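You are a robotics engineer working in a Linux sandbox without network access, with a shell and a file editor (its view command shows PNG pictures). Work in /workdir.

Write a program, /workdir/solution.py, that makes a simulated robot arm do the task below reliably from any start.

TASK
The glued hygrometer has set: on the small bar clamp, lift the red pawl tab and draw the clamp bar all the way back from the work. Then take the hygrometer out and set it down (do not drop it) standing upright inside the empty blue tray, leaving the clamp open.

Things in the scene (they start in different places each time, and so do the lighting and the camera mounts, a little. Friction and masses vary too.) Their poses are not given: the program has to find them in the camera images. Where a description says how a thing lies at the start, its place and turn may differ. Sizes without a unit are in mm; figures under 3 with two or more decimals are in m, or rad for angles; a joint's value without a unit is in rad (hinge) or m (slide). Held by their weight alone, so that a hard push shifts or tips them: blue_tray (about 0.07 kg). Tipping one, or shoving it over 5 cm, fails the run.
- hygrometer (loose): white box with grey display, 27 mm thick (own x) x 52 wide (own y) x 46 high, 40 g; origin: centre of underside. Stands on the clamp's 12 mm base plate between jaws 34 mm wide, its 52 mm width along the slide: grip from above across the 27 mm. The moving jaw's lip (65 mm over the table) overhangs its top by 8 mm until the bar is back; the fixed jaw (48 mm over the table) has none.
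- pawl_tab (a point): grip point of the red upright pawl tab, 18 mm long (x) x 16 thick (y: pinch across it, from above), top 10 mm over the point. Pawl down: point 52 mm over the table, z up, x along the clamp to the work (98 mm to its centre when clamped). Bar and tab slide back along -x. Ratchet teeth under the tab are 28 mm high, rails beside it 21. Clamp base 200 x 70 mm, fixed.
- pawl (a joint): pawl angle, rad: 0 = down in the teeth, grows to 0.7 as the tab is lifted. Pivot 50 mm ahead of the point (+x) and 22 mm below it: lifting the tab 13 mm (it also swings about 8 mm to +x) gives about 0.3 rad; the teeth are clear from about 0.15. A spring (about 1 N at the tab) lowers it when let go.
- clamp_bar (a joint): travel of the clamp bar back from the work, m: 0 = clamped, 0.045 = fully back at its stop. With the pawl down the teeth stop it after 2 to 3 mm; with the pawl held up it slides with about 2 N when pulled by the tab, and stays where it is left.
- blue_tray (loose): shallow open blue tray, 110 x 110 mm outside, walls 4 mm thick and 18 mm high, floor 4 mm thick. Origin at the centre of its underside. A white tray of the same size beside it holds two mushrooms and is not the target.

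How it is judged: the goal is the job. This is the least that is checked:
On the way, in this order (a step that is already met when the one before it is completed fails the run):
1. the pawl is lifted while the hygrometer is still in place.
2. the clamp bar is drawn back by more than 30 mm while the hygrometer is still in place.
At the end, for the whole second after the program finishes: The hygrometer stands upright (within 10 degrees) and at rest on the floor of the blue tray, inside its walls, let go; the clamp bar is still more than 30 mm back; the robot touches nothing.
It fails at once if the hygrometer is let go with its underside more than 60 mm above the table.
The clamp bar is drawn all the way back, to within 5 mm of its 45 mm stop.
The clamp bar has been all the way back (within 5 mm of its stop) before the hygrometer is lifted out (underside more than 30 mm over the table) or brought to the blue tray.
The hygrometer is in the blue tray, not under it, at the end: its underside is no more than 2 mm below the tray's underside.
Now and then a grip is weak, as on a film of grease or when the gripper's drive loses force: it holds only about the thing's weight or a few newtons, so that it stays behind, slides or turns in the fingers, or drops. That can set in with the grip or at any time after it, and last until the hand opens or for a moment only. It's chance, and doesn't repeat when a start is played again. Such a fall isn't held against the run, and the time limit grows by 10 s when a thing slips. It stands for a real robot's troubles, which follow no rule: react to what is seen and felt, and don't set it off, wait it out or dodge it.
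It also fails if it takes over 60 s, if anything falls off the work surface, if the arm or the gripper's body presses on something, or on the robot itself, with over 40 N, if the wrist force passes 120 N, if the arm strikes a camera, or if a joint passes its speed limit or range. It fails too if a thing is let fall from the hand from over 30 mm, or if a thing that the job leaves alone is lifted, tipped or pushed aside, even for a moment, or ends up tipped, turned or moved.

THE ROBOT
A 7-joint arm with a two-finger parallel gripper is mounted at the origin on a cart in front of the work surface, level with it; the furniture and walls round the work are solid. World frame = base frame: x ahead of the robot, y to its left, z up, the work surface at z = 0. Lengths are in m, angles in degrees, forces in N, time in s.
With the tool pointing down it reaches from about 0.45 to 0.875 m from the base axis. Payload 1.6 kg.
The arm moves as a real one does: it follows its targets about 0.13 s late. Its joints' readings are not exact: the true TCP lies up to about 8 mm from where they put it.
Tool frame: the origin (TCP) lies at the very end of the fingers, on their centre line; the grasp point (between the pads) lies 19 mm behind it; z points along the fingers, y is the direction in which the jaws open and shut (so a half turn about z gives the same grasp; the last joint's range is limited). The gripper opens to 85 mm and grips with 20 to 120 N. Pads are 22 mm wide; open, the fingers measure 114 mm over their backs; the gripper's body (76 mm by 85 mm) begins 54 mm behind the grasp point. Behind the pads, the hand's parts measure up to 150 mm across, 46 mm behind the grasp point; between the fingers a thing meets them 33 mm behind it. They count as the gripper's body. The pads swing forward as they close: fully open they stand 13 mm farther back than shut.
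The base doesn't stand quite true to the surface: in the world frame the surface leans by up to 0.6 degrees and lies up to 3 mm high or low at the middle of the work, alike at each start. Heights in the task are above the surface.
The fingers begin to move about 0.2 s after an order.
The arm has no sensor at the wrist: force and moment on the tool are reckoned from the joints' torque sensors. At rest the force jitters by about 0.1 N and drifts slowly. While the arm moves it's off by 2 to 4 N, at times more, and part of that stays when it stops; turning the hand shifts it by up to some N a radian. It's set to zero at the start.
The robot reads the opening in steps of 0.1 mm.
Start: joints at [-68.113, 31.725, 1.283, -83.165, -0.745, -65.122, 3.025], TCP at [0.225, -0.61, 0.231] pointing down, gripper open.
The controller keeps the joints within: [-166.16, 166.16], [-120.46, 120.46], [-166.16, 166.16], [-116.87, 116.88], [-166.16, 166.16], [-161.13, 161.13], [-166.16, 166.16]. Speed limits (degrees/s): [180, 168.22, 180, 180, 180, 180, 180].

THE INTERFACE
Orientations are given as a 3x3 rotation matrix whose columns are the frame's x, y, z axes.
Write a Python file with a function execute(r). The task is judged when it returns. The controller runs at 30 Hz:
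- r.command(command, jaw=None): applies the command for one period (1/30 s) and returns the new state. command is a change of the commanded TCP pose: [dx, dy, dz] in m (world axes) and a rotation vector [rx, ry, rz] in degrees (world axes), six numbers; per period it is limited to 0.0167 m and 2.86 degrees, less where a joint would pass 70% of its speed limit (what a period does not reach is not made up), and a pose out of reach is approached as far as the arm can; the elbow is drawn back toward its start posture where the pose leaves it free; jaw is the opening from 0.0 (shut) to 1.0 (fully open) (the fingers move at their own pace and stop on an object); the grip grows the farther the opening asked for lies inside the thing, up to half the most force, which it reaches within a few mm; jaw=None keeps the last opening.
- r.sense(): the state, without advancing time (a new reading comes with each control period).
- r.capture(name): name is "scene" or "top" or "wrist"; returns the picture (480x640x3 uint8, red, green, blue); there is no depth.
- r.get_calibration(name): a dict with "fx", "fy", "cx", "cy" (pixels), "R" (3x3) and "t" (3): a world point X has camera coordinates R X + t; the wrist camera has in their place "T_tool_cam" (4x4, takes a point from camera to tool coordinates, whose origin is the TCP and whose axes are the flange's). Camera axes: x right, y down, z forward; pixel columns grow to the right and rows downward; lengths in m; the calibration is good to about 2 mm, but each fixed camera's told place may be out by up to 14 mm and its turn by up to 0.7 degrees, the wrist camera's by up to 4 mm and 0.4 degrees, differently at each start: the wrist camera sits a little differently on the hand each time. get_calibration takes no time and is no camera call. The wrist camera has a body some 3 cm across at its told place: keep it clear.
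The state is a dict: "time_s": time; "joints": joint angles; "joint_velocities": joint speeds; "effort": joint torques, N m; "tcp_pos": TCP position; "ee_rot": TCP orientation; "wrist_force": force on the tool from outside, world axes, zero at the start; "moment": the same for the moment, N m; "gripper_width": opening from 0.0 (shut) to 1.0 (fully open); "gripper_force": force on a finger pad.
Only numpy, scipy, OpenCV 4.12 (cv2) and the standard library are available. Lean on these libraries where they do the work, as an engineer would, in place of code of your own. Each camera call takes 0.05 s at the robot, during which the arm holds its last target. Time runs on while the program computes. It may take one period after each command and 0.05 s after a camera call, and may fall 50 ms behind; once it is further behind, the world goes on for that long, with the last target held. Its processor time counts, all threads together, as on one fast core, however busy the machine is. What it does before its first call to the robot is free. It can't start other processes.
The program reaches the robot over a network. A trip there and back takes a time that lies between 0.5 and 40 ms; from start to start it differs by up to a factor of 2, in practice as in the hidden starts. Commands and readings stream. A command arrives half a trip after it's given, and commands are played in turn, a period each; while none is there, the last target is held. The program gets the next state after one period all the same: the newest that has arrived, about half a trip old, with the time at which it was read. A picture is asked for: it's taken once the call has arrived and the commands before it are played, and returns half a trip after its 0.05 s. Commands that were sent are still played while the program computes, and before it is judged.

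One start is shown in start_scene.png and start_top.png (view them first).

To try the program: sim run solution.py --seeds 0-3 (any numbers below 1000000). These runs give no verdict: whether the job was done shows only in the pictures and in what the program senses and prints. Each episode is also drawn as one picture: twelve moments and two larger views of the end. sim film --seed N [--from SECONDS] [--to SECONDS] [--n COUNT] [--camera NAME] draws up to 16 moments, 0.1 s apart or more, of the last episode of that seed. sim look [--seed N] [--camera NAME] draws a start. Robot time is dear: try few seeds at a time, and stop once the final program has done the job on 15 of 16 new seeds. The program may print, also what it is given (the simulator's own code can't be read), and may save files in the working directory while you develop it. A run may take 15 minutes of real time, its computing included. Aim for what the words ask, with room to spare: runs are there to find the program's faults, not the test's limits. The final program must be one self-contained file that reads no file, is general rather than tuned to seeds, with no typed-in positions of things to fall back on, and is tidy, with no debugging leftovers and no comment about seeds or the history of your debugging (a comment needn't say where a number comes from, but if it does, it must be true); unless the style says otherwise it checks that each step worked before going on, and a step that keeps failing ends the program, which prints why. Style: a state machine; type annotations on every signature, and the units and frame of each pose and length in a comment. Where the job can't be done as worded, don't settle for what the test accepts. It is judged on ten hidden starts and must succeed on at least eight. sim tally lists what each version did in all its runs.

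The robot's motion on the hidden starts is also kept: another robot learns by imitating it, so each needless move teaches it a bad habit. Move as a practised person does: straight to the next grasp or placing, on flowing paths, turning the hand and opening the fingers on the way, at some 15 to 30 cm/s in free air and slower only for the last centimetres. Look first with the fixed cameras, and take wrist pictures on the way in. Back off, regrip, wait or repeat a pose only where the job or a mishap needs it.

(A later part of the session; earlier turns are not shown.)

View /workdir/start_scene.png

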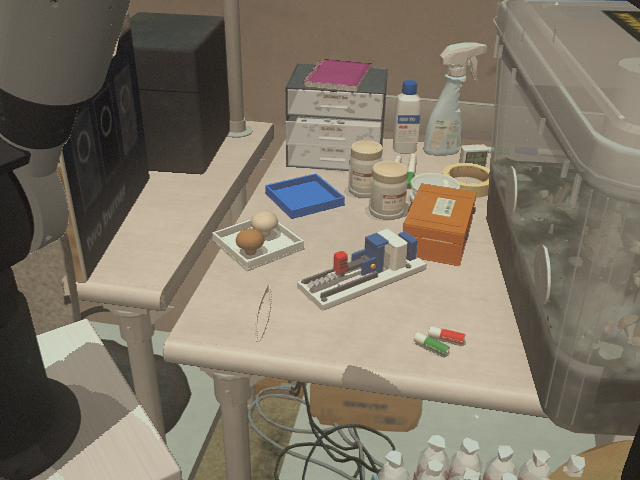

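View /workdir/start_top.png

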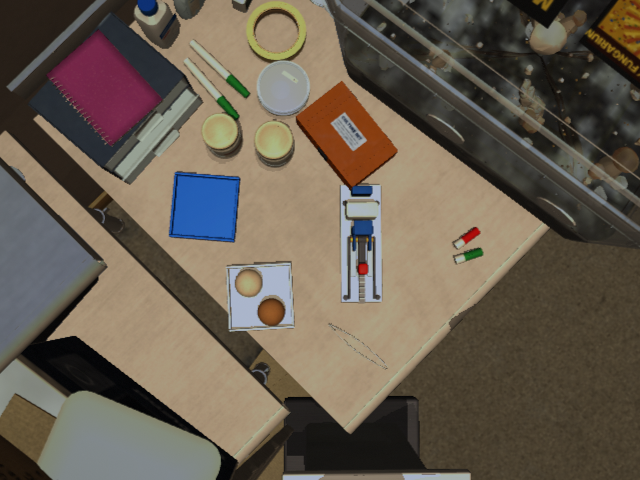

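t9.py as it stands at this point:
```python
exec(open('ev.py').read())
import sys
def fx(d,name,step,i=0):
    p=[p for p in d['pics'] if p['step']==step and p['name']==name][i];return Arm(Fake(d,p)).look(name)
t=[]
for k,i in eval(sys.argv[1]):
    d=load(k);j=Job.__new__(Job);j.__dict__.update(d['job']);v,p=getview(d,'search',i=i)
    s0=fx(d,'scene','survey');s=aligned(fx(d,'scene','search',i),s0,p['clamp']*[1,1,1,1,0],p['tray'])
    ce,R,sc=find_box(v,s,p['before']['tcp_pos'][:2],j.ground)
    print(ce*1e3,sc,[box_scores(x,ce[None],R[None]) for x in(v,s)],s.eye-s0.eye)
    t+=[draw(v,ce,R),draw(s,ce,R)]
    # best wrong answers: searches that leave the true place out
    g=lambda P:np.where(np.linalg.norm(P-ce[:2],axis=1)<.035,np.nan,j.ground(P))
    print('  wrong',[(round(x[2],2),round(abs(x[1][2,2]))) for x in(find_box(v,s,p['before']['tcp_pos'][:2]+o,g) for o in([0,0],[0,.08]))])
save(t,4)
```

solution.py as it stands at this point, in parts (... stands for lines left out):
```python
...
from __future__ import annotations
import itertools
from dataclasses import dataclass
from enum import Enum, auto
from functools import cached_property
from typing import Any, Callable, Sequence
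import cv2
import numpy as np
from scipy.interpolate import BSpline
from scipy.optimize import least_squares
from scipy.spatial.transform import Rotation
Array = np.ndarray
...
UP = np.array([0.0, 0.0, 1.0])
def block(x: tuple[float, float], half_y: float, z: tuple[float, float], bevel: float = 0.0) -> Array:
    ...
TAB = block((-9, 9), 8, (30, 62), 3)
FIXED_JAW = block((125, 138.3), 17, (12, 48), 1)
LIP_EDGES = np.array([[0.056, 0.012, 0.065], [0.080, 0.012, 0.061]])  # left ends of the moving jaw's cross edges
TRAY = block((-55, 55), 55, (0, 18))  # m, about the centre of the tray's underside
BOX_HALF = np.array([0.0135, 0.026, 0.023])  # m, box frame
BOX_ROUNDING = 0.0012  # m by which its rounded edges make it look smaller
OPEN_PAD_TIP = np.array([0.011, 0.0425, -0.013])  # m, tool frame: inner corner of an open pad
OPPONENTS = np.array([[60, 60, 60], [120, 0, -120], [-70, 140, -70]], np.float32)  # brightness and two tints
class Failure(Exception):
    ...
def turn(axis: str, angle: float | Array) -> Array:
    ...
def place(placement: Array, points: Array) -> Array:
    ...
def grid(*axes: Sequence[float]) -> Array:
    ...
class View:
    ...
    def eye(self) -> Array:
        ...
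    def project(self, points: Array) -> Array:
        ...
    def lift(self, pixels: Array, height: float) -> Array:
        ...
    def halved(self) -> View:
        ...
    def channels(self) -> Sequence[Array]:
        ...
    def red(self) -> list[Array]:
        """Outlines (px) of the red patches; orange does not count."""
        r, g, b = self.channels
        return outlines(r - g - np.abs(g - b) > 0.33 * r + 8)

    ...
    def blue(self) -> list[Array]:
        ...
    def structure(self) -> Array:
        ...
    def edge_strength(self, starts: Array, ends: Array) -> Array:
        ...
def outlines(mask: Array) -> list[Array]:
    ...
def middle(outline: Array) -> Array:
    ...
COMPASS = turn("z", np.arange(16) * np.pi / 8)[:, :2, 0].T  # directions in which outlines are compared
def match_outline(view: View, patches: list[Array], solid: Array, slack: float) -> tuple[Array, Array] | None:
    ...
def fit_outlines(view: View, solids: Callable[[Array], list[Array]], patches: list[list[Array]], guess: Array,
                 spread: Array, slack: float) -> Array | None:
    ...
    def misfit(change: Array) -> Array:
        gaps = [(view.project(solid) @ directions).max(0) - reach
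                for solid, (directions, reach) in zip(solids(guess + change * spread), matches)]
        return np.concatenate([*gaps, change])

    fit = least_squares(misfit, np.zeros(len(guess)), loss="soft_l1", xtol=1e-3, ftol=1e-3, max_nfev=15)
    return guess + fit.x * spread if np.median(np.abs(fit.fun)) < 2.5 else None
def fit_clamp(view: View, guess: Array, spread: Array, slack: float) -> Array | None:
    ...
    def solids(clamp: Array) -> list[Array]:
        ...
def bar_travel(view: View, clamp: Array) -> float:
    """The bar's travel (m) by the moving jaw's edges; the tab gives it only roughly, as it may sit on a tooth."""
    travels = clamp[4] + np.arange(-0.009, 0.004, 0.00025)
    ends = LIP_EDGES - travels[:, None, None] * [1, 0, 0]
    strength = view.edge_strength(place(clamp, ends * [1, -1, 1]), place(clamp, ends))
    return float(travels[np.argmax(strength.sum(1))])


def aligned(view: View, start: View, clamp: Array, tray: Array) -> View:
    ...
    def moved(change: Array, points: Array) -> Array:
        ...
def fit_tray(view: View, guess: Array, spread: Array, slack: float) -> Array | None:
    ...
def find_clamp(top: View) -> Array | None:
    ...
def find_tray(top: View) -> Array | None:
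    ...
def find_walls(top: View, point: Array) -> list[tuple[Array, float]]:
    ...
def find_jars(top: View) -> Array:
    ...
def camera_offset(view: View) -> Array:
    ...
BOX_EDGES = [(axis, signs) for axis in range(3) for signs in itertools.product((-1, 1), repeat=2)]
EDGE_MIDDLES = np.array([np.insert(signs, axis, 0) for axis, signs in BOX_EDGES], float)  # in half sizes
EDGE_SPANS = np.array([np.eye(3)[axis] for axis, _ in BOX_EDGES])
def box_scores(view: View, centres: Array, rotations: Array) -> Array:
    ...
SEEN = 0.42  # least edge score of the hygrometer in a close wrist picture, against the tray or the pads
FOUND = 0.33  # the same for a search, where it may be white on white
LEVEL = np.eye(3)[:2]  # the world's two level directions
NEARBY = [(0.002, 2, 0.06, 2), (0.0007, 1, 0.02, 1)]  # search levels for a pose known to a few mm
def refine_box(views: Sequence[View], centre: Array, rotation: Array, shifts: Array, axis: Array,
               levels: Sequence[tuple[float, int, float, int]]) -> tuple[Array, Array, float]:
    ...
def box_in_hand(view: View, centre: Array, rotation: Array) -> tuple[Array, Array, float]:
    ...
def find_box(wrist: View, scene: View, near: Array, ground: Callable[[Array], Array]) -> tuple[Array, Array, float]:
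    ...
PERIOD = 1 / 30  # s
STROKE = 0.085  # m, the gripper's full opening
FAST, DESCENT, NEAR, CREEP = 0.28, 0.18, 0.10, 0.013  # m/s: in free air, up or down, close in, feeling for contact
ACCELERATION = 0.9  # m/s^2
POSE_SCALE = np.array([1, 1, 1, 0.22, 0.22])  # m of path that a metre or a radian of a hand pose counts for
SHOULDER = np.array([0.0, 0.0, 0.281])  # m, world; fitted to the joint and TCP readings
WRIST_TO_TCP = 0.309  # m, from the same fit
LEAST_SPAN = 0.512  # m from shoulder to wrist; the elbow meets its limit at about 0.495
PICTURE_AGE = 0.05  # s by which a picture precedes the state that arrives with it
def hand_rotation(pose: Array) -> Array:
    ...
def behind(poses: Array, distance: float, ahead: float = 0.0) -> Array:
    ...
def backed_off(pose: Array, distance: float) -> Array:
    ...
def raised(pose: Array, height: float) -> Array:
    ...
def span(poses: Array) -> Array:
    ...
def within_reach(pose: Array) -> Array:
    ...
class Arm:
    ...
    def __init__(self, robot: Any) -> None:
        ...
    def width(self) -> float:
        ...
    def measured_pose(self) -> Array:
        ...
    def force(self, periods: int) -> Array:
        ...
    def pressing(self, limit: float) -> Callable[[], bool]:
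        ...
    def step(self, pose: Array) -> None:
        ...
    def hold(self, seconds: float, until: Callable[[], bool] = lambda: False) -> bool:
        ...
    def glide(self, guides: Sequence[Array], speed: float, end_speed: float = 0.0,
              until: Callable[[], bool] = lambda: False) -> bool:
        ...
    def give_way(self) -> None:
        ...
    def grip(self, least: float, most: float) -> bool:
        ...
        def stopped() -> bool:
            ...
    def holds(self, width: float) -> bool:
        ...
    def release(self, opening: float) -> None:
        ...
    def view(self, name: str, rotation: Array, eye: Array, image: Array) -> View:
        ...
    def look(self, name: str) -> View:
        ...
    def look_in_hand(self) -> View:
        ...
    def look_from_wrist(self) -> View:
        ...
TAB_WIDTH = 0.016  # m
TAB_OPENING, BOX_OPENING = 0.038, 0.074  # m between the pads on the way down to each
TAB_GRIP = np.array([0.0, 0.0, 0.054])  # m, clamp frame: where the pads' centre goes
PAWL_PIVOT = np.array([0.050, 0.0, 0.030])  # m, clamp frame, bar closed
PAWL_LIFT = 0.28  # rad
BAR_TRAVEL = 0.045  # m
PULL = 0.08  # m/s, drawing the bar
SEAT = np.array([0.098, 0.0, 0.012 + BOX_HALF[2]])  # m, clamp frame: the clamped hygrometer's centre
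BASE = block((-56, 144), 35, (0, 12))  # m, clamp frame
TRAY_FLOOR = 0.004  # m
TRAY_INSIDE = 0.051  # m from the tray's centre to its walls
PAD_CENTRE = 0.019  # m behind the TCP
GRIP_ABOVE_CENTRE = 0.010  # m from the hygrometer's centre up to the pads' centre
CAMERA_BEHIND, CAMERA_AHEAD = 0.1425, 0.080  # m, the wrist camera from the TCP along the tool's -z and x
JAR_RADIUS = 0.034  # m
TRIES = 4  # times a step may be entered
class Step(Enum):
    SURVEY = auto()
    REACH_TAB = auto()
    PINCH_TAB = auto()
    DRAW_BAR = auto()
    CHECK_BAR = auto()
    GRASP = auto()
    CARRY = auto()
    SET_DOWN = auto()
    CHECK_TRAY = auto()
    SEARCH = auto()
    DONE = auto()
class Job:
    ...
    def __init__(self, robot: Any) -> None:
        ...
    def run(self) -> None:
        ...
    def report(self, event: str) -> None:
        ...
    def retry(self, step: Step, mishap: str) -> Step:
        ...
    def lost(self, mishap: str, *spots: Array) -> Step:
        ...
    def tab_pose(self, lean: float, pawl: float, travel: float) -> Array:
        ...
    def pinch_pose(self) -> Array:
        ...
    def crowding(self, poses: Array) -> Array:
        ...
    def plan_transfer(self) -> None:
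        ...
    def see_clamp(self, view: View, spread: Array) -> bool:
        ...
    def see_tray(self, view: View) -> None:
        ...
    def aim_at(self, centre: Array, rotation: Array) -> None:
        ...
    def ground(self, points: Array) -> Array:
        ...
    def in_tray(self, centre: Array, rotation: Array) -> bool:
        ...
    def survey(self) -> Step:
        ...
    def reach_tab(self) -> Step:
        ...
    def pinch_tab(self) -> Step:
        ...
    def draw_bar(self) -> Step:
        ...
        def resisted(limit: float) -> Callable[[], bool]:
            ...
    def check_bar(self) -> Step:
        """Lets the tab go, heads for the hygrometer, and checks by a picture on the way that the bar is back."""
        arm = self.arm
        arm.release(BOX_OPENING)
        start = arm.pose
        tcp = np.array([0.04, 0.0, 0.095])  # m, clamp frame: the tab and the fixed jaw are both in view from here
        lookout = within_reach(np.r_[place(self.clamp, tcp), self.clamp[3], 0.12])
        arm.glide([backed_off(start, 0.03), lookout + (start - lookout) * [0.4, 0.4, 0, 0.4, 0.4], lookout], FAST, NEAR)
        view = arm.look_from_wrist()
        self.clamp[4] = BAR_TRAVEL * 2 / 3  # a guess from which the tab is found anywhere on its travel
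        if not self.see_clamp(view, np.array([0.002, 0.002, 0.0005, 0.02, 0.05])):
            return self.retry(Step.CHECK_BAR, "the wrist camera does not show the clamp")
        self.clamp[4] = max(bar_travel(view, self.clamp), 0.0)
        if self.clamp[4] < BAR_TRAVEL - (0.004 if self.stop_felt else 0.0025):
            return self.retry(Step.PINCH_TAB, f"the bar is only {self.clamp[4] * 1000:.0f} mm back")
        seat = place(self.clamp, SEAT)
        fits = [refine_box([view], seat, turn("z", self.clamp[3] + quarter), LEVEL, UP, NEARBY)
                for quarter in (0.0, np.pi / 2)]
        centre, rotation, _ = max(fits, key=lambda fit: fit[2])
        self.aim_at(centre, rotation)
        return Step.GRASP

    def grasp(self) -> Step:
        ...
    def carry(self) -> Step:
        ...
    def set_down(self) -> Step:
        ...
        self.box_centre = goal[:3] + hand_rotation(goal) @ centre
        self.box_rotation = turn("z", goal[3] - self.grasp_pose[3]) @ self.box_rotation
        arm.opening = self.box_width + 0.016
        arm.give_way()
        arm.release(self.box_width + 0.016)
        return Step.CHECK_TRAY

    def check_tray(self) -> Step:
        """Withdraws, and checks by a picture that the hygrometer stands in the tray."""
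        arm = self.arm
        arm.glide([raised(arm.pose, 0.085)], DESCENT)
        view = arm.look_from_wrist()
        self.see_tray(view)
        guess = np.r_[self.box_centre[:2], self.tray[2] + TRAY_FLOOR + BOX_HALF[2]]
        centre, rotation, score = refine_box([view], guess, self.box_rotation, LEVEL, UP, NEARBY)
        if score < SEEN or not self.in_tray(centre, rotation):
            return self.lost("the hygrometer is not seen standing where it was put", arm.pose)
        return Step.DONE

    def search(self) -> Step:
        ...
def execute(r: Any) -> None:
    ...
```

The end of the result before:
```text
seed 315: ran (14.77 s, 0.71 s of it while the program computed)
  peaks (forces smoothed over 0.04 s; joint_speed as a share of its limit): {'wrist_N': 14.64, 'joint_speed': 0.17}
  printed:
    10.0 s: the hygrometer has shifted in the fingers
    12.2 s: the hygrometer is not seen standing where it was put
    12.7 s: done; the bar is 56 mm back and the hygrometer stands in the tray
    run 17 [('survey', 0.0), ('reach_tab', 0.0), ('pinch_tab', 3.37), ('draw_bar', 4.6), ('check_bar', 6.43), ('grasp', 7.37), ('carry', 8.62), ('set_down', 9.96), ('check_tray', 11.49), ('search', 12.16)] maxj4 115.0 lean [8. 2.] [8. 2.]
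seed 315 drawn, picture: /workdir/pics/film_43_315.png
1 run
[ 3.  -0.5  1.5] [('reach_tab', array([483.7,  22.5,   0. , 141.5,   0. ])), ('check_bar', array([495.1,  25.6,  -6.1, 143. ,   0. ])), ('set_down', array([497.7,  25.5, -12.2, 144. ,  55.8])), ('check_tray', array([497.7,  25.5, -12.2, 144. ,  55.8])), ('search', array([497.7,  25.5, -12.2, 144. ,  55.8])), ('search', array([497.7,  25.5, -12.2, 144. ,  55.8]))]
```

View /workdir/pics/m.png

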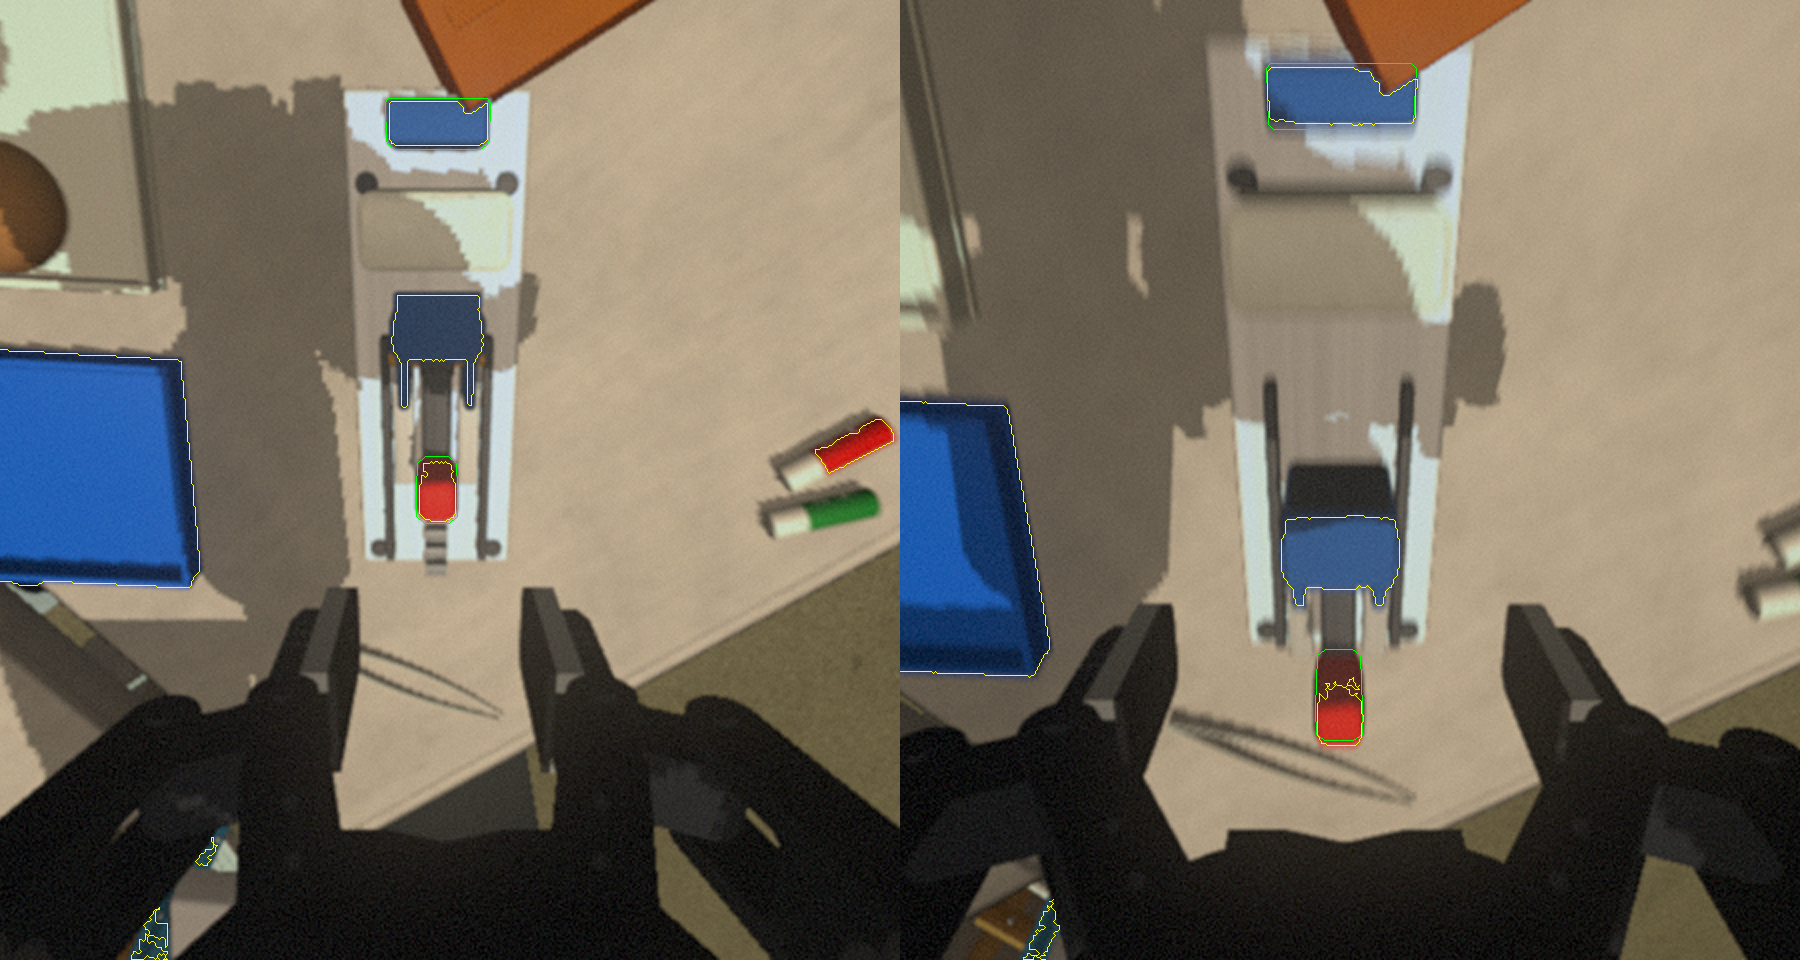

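```bash
cd /workdir; cp solution.py v1.py; python3 - <<'E'
s=open('solution.py').read()
def rep(a,b,n=1):
    global s
    assert s.count(a)==n,(a,s.count(a))
    s=s.replace(a,b)
rep("> 0.33 * r + 8","> 0.24 * r + 4")
rep('''        gaps = [(view.project(solid) @ directions).max(0) - reach
                for solid, (directions, reach) in zip(solids(guess + change * spread), matches)]
        return np.concatenate([*gaps, change])

    fit = least_squares(misfit, np.zeros(len(guess)), loss="soft_l1", xtol=1e-3, ftol=1e-3, max_nfev=15)
    return guess + fit.x * spread if np.median(np.abs(fit.fun)) < 2.5 else None''','''        gaps = np.concatenate([(view.project(solid) @ directions).max(0) - reach
                               for solid, (directions, reach) in zip(solids(guess + change * spread), matches)])
        return np.r_[gaps / (1 + gaps ** 2) ** 0.25, change]  # wide gaps count for less; the guess always in full

    fit = least_squares(misfit, np.zeros(len(guess)), xtol=1e-4, ftol=1e-3, max_nfev=20)
    return guess + fit.x * spread if np.median(np.abs(fit.fun)) < 1.7 else None''')
rep("np.array([0.002, 0.002, 0.0005, 0.02, 0.05])","np.array([0.002, 0.002, 0.0002, 0.02, 0.05])")
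rep("        arm.glide([backed_off(start, 0.03), lookout + (start - lookout) * [0.4, 0.4, 0, 0.4, 0.4], lookout], FAST, NEAR)\n",
"        turned = within_reach(lookout + (start - lookout) * [0.35, 0.35, 0, 0, 0.1])  # turning would blur the picture\n        arm.glide([backed_off(start, 0.03), turned, lookout], FAST, NEAR)\n")
rep("np.arange(-0.009, 0.004, 0.00025)","np.arange(-0.011, 0.004, 0.00025)")
open('solution.py','w').write(s)
E
cat > t13.py <<'E'
exec(open('ev.py').read())
for k in range(1,18):
    d=load(k);v1,p1=getview(d,'reach_tab');v2,p2=getview(d,'check_bar',i=-1)
    t=time.process_time();a=fit_clamp(v1,p1['clamp']+[.012,-.012,0,.03,0],np.array([.02,.02,.006,.05,1e-4]),90);t=time.process_time()-t
    b=fit_clamp(v2,np.r_[a[:4],.03],np.array([.002,.002,.0002,.02,.05]),90)
    tr=fit_tray(getview(d,'check_tray',i=-1)[0],d['job']['tray'],np.array([.005,.005,.001,.05]),20) if k not in(1,13) else 0
    print(k,'vs old',(a-getview(d,'check_bar')[1]['clamp'])[:4]*1e3,'z',round(a[2]*1e3,1),'d',(b-a)*1e3,'bar',round(bar_travel(v2,b)*1e3,1),round(t,3),tr is not None)
E
python3 t13.py; python3 t10.py | grep -v " at " > o.txt; wc -l o.txt; sort -k3 o.txt | head -2; sort -k5 o.txt | head -2; python3 t9.py "[(13,0),(14,1),(17,0)]"
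```

```text
1 vs old [-0.07 -0.23 -0.03  1.84] z -3.1 d [ 0.99 -0.99  0.01  0.08 48.74] bar 44.2 0.013 True
2 vs old [-0.15  0.09  0.24  0.28] z -3.4 d [-0.21 -0.38 -0.02 -0.07 49.44] bar 44.4 0.008 True
3 vs old [ 0.02 -0.04 -0.13  0.17] z -3.8 d [ 0.59 -0.23 -0.01 -0.36 49.22] bar 44.5 0.008 True
4 vs old [ 0.07  0.05 -0.08 -0.52] z -3.9 d [ 0.54 -0.02 -0.01  3.54 47.89] bar 44.1 0.008 True
5 vs old [ 0.04 -0.22 -0.09  1.65] z -3.7 d [-0.29  0.15  0.   -0.76 48.83] bar 44.1 0.007 True
6 vs old [-0.06 -0.07  0.13  1.42] z -3.2 d [-0.67  0.13 -0.    0.4  48.08] bar 43.6 0.007 True
7 vs old [ 0.    0.01  0.15 -0.12] z -5.7 d [ 1.07 -1.14 -0.02 -0.94 50.74] bar 44.5 0.009 True
8 vs old [ 0.03  0.16  0.07 -1.17] z -3.9 d [ 0.41 -0.68 -0.03  1.03 49.42] bar 45.2 0.011 True
9 vs old [ 0.04  0.04 -0.03 -0.23] z -4.9 d [-0.09 -0.28  0.05 -0.4  49.83] bar 45.1 0.009 True
10 vs old [ 0.04  0.11  0.22 -0.74] z -4.3 d [ 0.15 -0.17 -0.03  0.01 48.91] bar 44.2 0.008 True
11 vs old [ 0.   -0.08  0.47  0.64] z -2.7 d [-0.53 -0.36 -0.03  0.68 47.11] bar 43.3 0.008 True
12 vs old [ 0.03 -0.09  0.02  0.57] z -4.7 d [ 1.22 -0.6  -0.04  0.31 49.71] bar 45.2 0.008 True
13 vs old [-0.06 -0.2   0.03  1.61] z -4.6 d [ 0.12 -0.76  0.04 -0.25 50.47] bar 45.2 0.009 True
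14 vs old [ 0.03  0.   -0.1  -0.15] z -3.9 d [ 1.78 -0.71 -0.01 -1.36 49.25] bar 44.7 0.007 True
15 vs old [ 0.    0.1  -0.2  -0.76] z -2.7 d [ 0.39 -0.63 -0.    3.   48.89] bar 43.9 0.007 True
16 vs old [ 0.05 -0.08 -0.09  0.61] z -4.0 d [ 0.66 -0.04 -0.05  1.69 49.4 ] bar 45.1 0.007 True
17 vs old [ 0.07  0.   -0.31  0.17] z -6.4 d [ 1.99 -0.1  -0.03  0.13 52.45] bar 47.5 0.007 True
48 o.txt
24 span 0.512 cam 0.074 wrist 0.140 body 0.144 rate 0.56 [-8.  0.] -8.0 [0. 0.]
28 span 0.512 cam 0.080 wrist 0.195 body 0.160 rate 0.59 [23.  0.] 23.0 [0. 0.]
36 span 0.544 cam 0.027 wrist 0.099 body 0.098 rate 0.56 [-27. -11.] -27.0 [0. 0.]
38 span 0.516 cam 0.037 wrist 0.108 body 0.110 rate 0.56 [-28.  -9.] -28.0 [0. 0.]
[550.88 -33.03  30.65] 0.3619006335327054 [array([0.4]), array([0.32])] [ 0.    0.01 -0.01]
  wrong [(np.float64(0.27), 1), (np.float64(0.25), 1)]
[557.56  26.24  18.84] 0.48888076671330305 [array([0.56]), array([0.42])] [ 0.01 -0.   -0.  ]
  wrong [(np.float64(0.29), 1), (np.float64(0.29), 1)]
[474.57 200.64  24.05] 0.5945206990871456 [array([0.67]), array([0.51])] [-0.   -0.01 -0.01]
  wrong [(np.float64(0.35), 1), (np.float64(0.35), 1)]
```

```bash
cd /workdir; awk 'length>120{print FILENAME": "FNR}' solution.py; for s in 315 128 120; do sim run solution.py --seeds $s; done; python3 - <<'E'
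import cv2,glob,numpy as np
f=lambda s:max(glob.glob(f'pics/film_*_{s}.png'),key=lambda x:int(x.split('_')[1]))
cv2.imwrite('pics/m.png',np.hstack([cv2.imread(f(s)) for s in(128,120)]))
E
```

View /workdir/pics/m.png

```text
seed 315: ran (13.22 s)
  peaks (forces smoothed over 0.04 s; joint_speed as a share of its limit): {'wrist_N': 27.72, 'joint_speed': 0.17}
  printed:
    11.9 s: done; the bar is 48 mm back and the hygrometer stands in the tray
seed 315 drawn, picture: /workdir/pics/film_44_315.png
1 run
seed 128: ran (13.12 s)
  peaks (forces smoothed over 0.04 s; joint_speed as a share of its limit): {'wrist_N': 15.69, 'joint_speed': 0.26}
  printed:
    11.8 s: done; the bar is 44 mm back and the hygrometer stands in the tray
seed 128 drawn, picture: /workdir/pics/film_45_128.png
1 run
seed 120: ran (13.12 s)
  peaks (forces smoothed over 0.04 s; joint_speed as a share of its limit): {'wrist_N': 25.86, 'joint_speed': 0.23}
  printed:
    11.8 s: done; the bar is 45 mm back and the hygrometer stands in the tray
seed 120 drawn, picture: /workdir/pics/film_46_120.png
1 run
```

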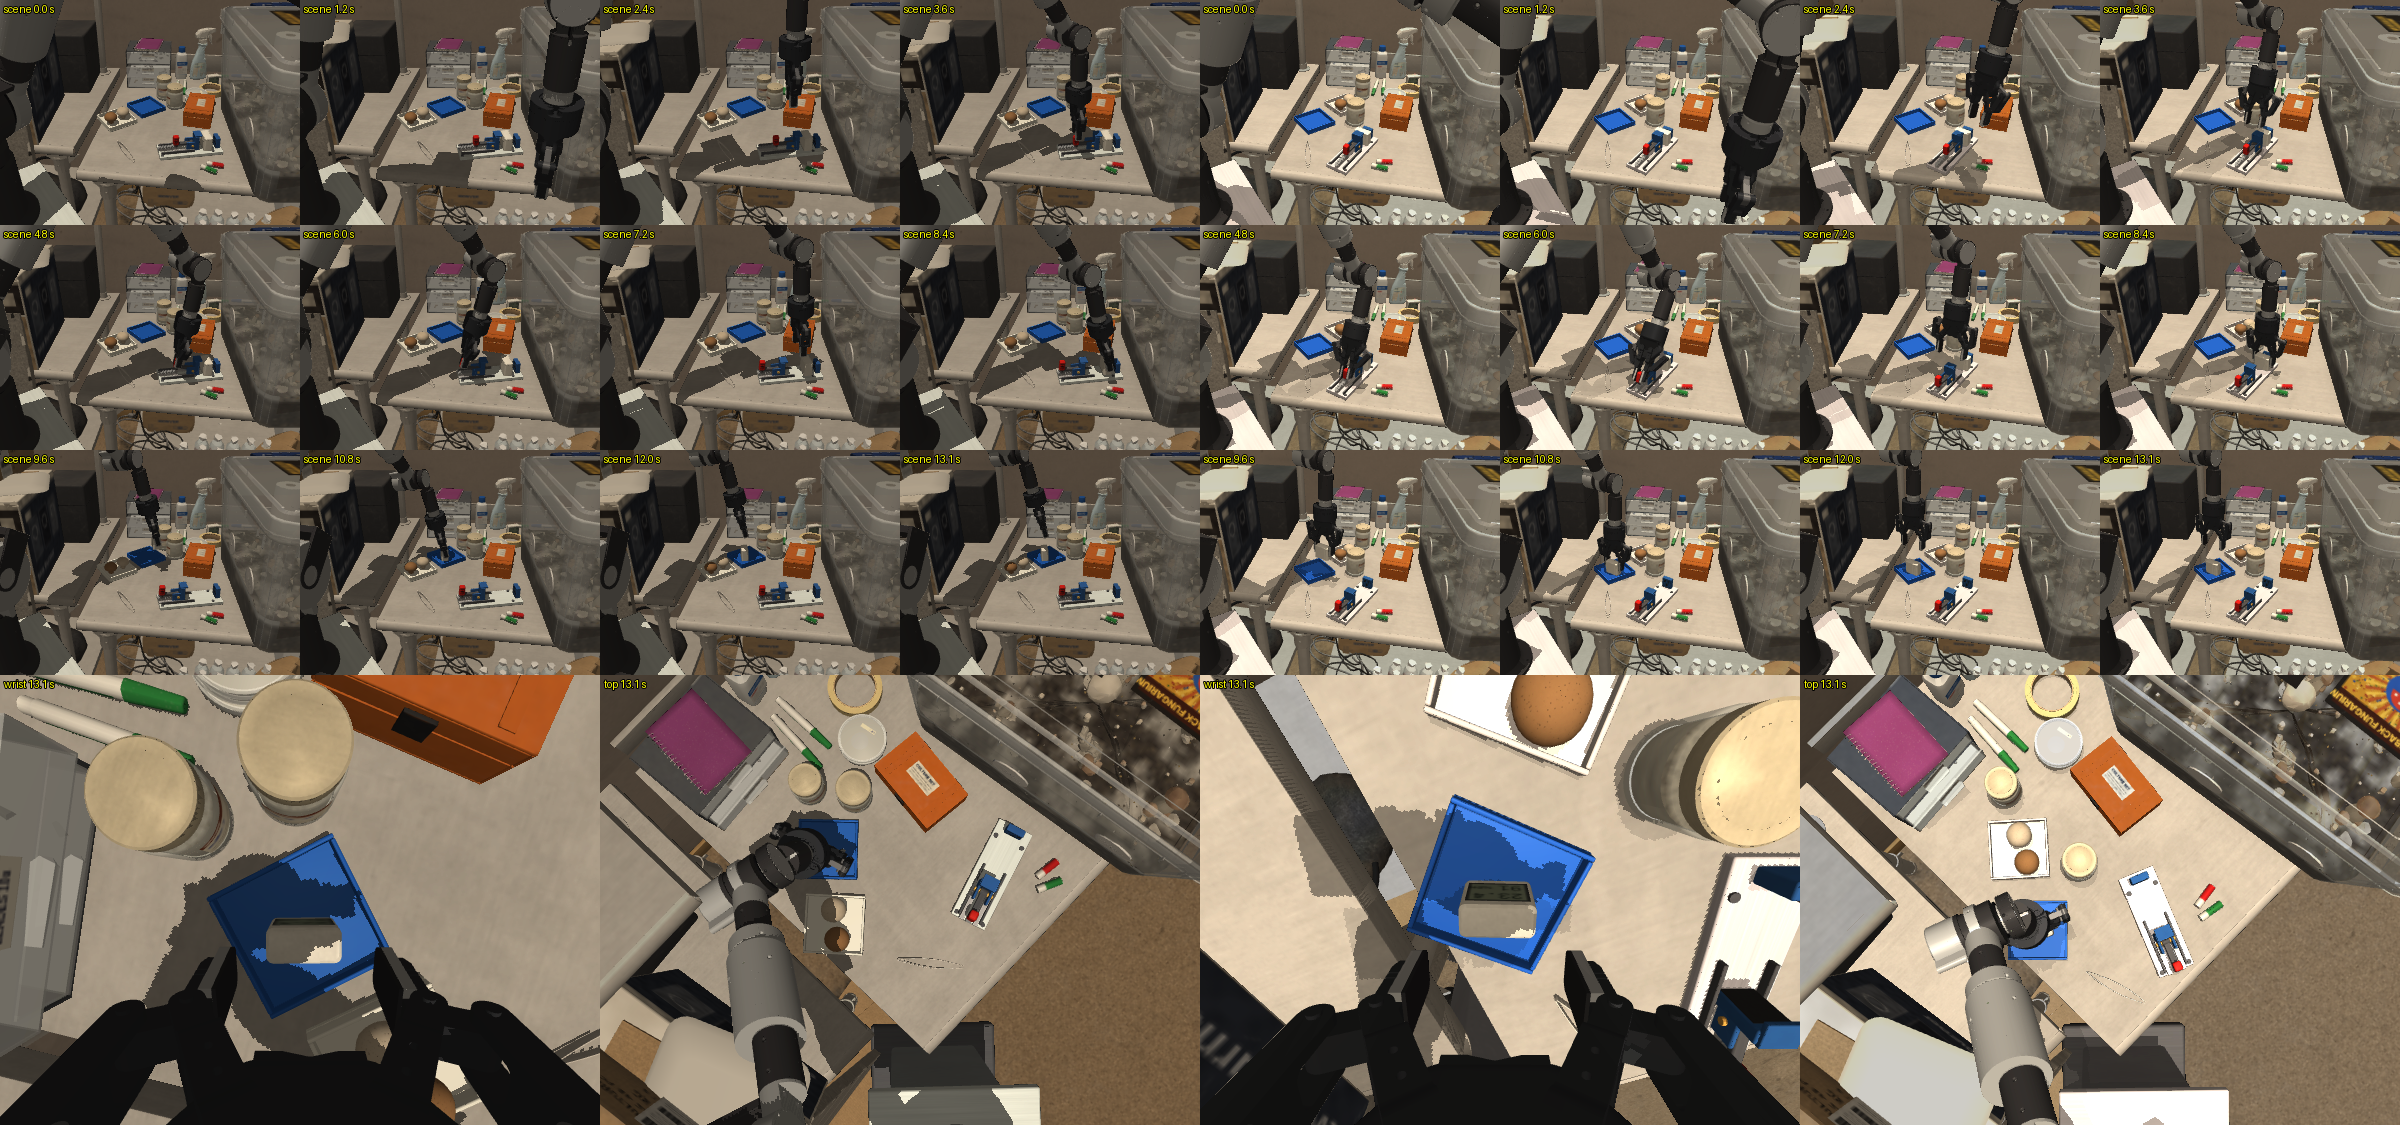

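```bash
cd /workdir; sim run solution.py --seeds 400-407 | grep -v drawn; sim run solution.py --seeds 408-415 | grep -v drawn; python3 - <<'E'
import cv2,glob,numpy as np
t=[cv2.resize(cv2.imread(glob.glob(f'pics/film_*_{s}.png')[0])[675:],None,fx=.55,fy=.55,interpolation=cv2.INTER_AREA) for s in range(400,416)]
t+=[t[0]*0]*2
cv2.imwrite('pics/m.png',np.vstack([np.hstack(t[i:i+3]) for i in range(0,18,3)]))
E
sim tally | tail -8; grep -nE "DEV|seed|open\(" solution.py
```

View /workdir/pics/m.png

```text
seed 400: ran (13.04 s)
  peaks (forces smoothed over 0.04 s; joint_speed as a share of its limit): {'wrist_N': 28.08, 'joint_speed': 0.17}
  printed:
    11.7 s: done; the bar is 45 mm back and the hygrometer stands in the tray
seed 401: ran (13.12 s)
  peaks (forces smoothed over 0.04 s; joint_speed as a share of its limit): {'wrist_N': 17.22, 'joint_speed': 0.16}
  printed:
    11.8 s: done; the bar is 45 mm back and the hygrometer stands in the tray
seed 402: ran (13.11 s)
  peaks (forces smoothed over 0.04 s; joint_speed as a share of its limit): {'wrist_N': 27.69, 'joint_speed': 0.19}
  printed:
    11.8 s: done; the bar is 44 mm back and the hygrometer stands in the tray
seed 403: ran (13.17 s)
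  peaks (forces smoothed over 0.04 s; joint_speed as a share of its limit): {'wrist_N': 19.23, 'joint_speed': 0.16}
  printed:
    11.8 s: done; the bar is 44 mm back and the hygrometer stands in the tray
seed 404: ran (13.12 s)
  peaks (forces smoothed over 0.04 s; joint_speed as a share of its limit): {'wrist_N': 29.37, 'joint_speed': 0.21}
  printed:
    11.8 s: done; the bar is 44 mm back and the hygrometer stands in the tray
seed 405: ran (13.21 s)
  peaks (forces smoothed over 0.04 s; joint_speed as a share of its limit): {'wrist_N': 20.87, 'joint_speed': 0.17}
  printed:
    11.8 s: done; the bar is 47 mm back and the hygrometer stands in the tray
seed 406: ran (13.0 s)
  peaks (forces smoothed over 0.04 s; joint_speed as a share of its limit): {'wrist_N': 23.43, 'joint_speed': 0.23}
  printed:
    11.6 s: done; the bar is 44 mm back and the hygrometer stands in the tray
seed 407: ran (13.14 s)
  peaks (forces smoothed over 0.04 s; joint_speed as a share of its limit): {'wrist_N': 26.91, 'joint_speed': 0.21}
  printed:
    11.8 s: done; the bar is 44 mm back and the hygrometer stands in the tray
8 run
seed 408: ran (13.45 s)
  peaks (forces smoothed over 0.04 s; joint_speed as a share of its limit): {'wrist_N': 24.96, 'joint_speed': 0.35}
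  printed:
    12.1 s: done; the bar is 44 mm back and the hygrometer stands in the tray
seed 409: ran (13.11 s)
  peaks (forces smoothed over 0.04 s; joint_speed as a share of its limit): {'wrist_N': 27.37, 'joint_speed': 0.18}
  printed:
    11.8 s: done; the bar is 44 mm back and the hygrometer stands in the tray
seed 410: ran (13.27 s)
  peaks (forces smoothed over 0.04 s; joint_speed as a share of its limit): {'wrist_N': 19.21, 'joint_speed': 0.16}
  printed:
    11.9 s: done; the bar is 43 mm back and the hygrometer stands in the tray
seed 411: ran (13.3 s)
  peaks (forces smoothed over 0.04 s; joint_speed as a share of its limit): {'wrist_N': 19.66, 'joint_speed': 0.22}
  printed:
    11.9 s: done; the bar is 46 mm back and the hygrometer stands in the tray
seed 412: ran (13.53 s, 0.05 s of it while the program computed)
  peaks (forces smoothed over 0.04 s; joint_speed as a share of its limit): {'wrist_N': 12.76, 'joint_speed': 0.32}
  printed:
    12.2 s: done; the bar is 45 mm back and the hygrometer stands in the tray
seed 413: ran (13.17 s)
  peaks (forces smoothed over 0.04 s; joint_speed as a share of its limit): {'wrist_N': 29.09, 'joint_speed': 0.24}
  printed:
    11.8 s: done; the bar is 45 mm back and the hygrometer stands in the tray
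seed 414: ran (13.33 s)
  peaks (forces smoothed over 0.04 s; joint_speed as a share of its limit): {'wrist_N': 18.57, 'joint_speed': 0.16}
  printed:
    12.0 s: done; the bar is 45 mm back and the hygrometer stands in the tray
seed 415: ran (12.96 s)
  peaks (forces smoothed over 0.04 s; joint_speed as a share of its limit): {'wrist_N': 18.32, 'joint_speed': 0.17}
  printed:
    11.6 s: done; the bar is 44 mm back and the hygrometer stands in the tray
8 run
version 4, dev.py: 4 runs, on seeds 0-2,113; peak wrist force 29 N, highest fall 0 mm, largest shift of a thing to be left alone 0 mm
version 5, dev.py: 8 runs, on seeds 200-207; peak wrist force 26 N, highest fall 0 mm, largest shift of a thing to be left alone 0 mm
version 6, dev.py: 2 runs, on seeds 0,2; peak wrist force 24 N, highest fall 0 mm, largest shift of a thing to be left alone 0 mm
version 7, dev.py: 1 runs, on seeds 6; peak wrist force 15 N, highest fall 4 mm, largest shift of a thing to be left alone 0 mm
version 8, dev.py: 1 runs, on seeds 126; peak wrist force 21 N, highest fall 0 mm, largest shift of a thing to be left alone 0 mm
version 9, solution.py: 16 runs, on seeds 300-315; peak wrist force 32 N, highest fall 8 mm, largest shift of a thing to be left alone 0 mm
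version 10, dev.py: 1 runs, on seeds 315; peak wrist force 15 N, highest fall 8 mm, largest shift of a thing to be left alone 0 mm
version 11, solution.py as it stands: 19 runs, on seeds 120,128,315,400-415; peak wrist force 29 N, highest fall 0 mm, largest shift of a thing to be left alone 0 mm
```

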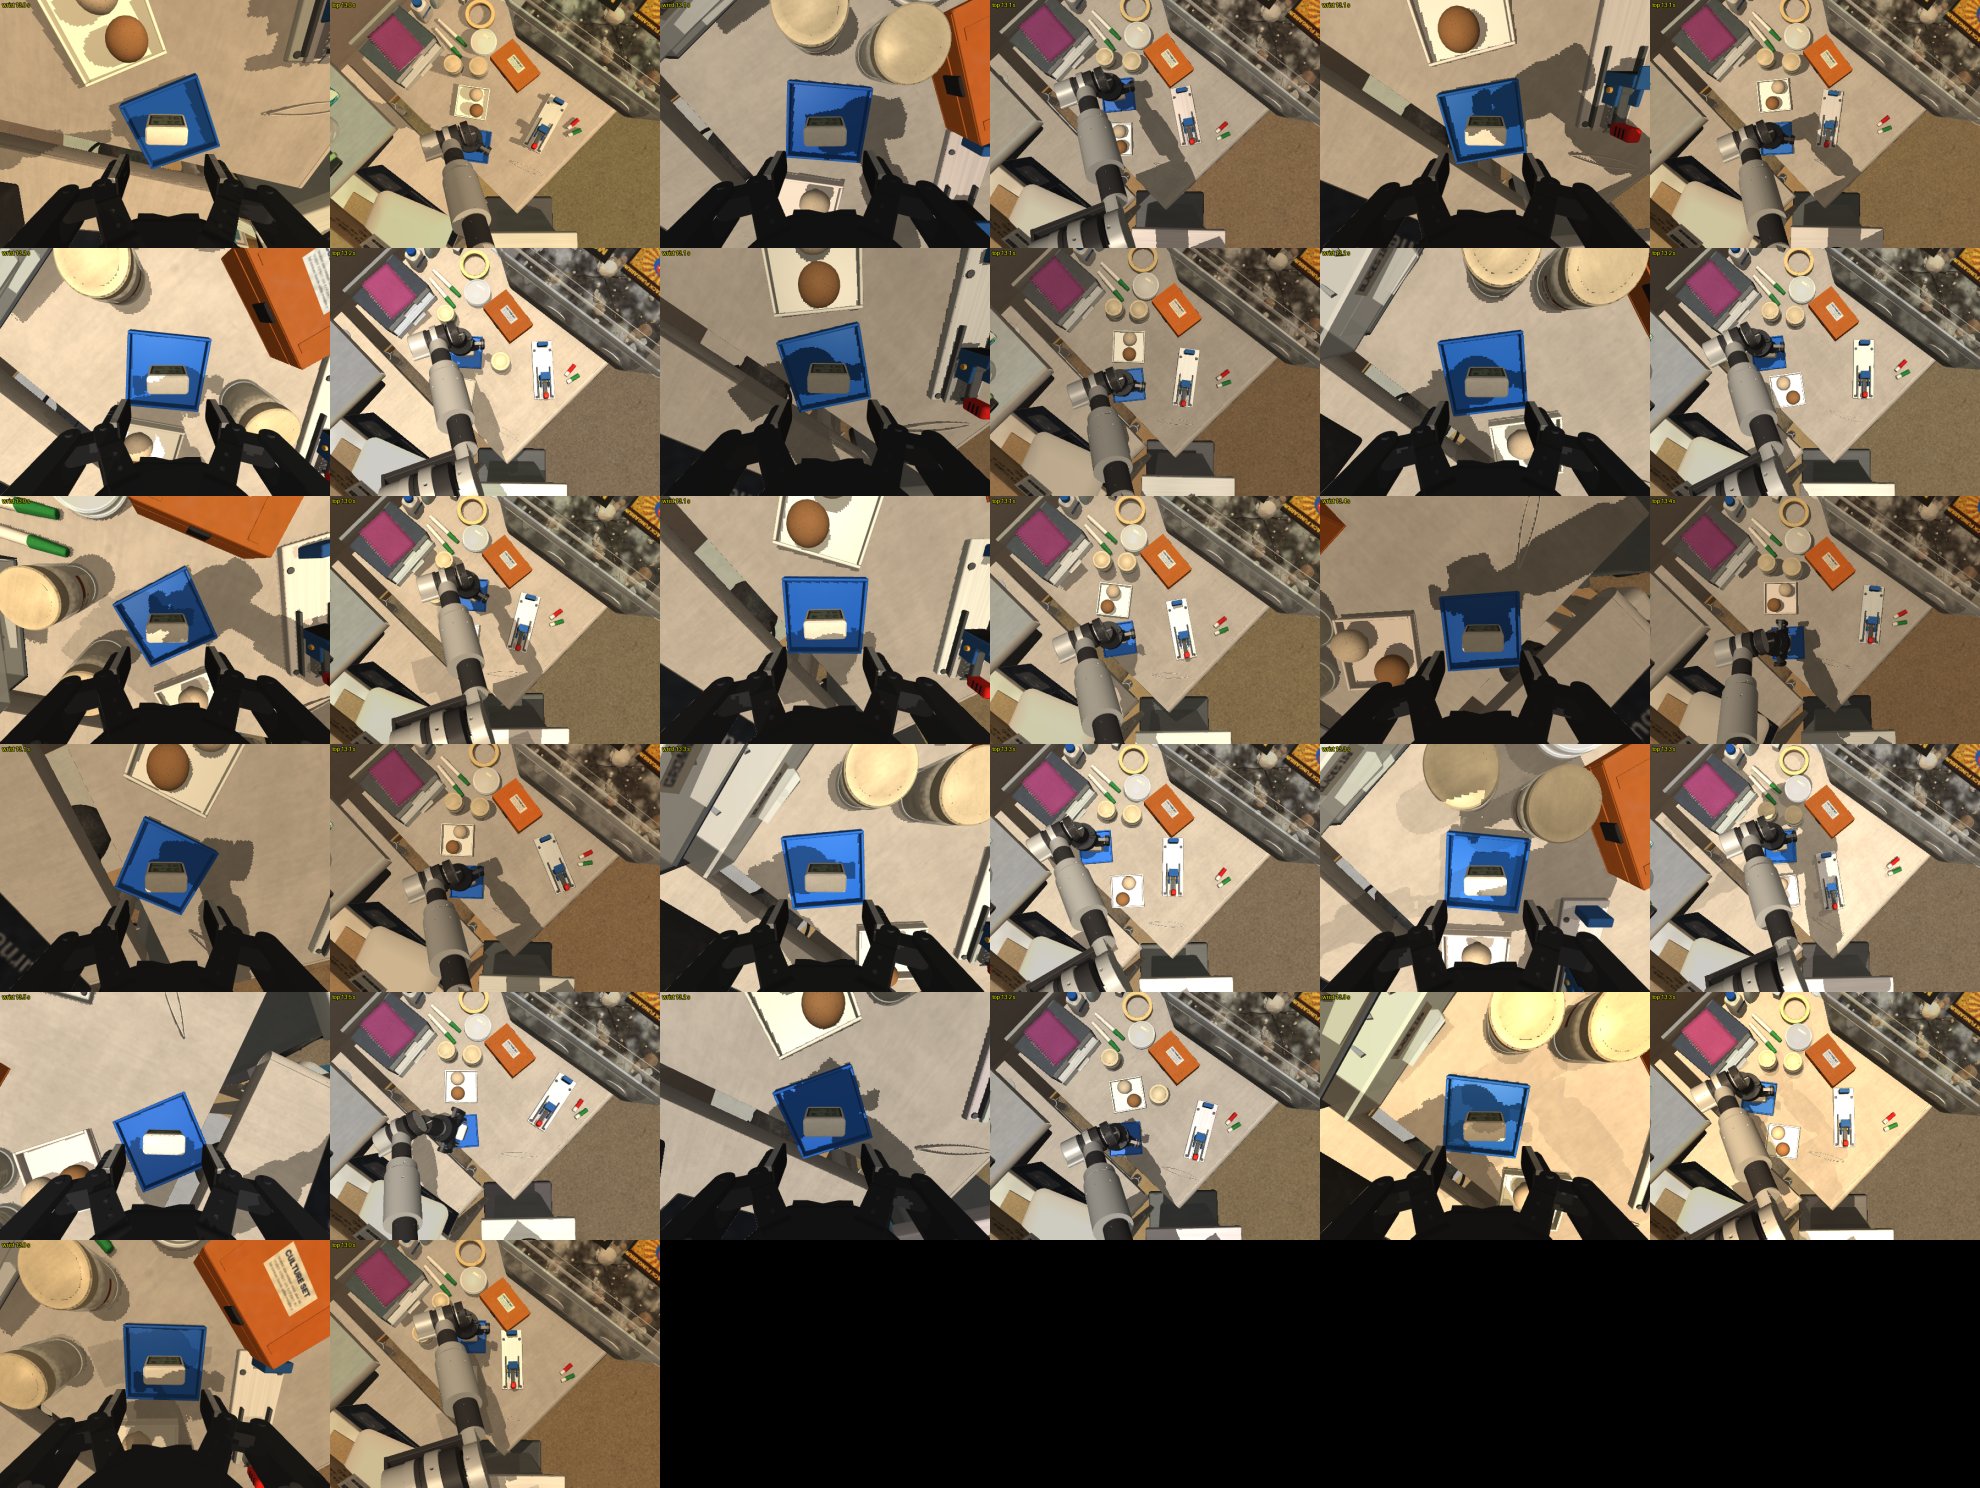

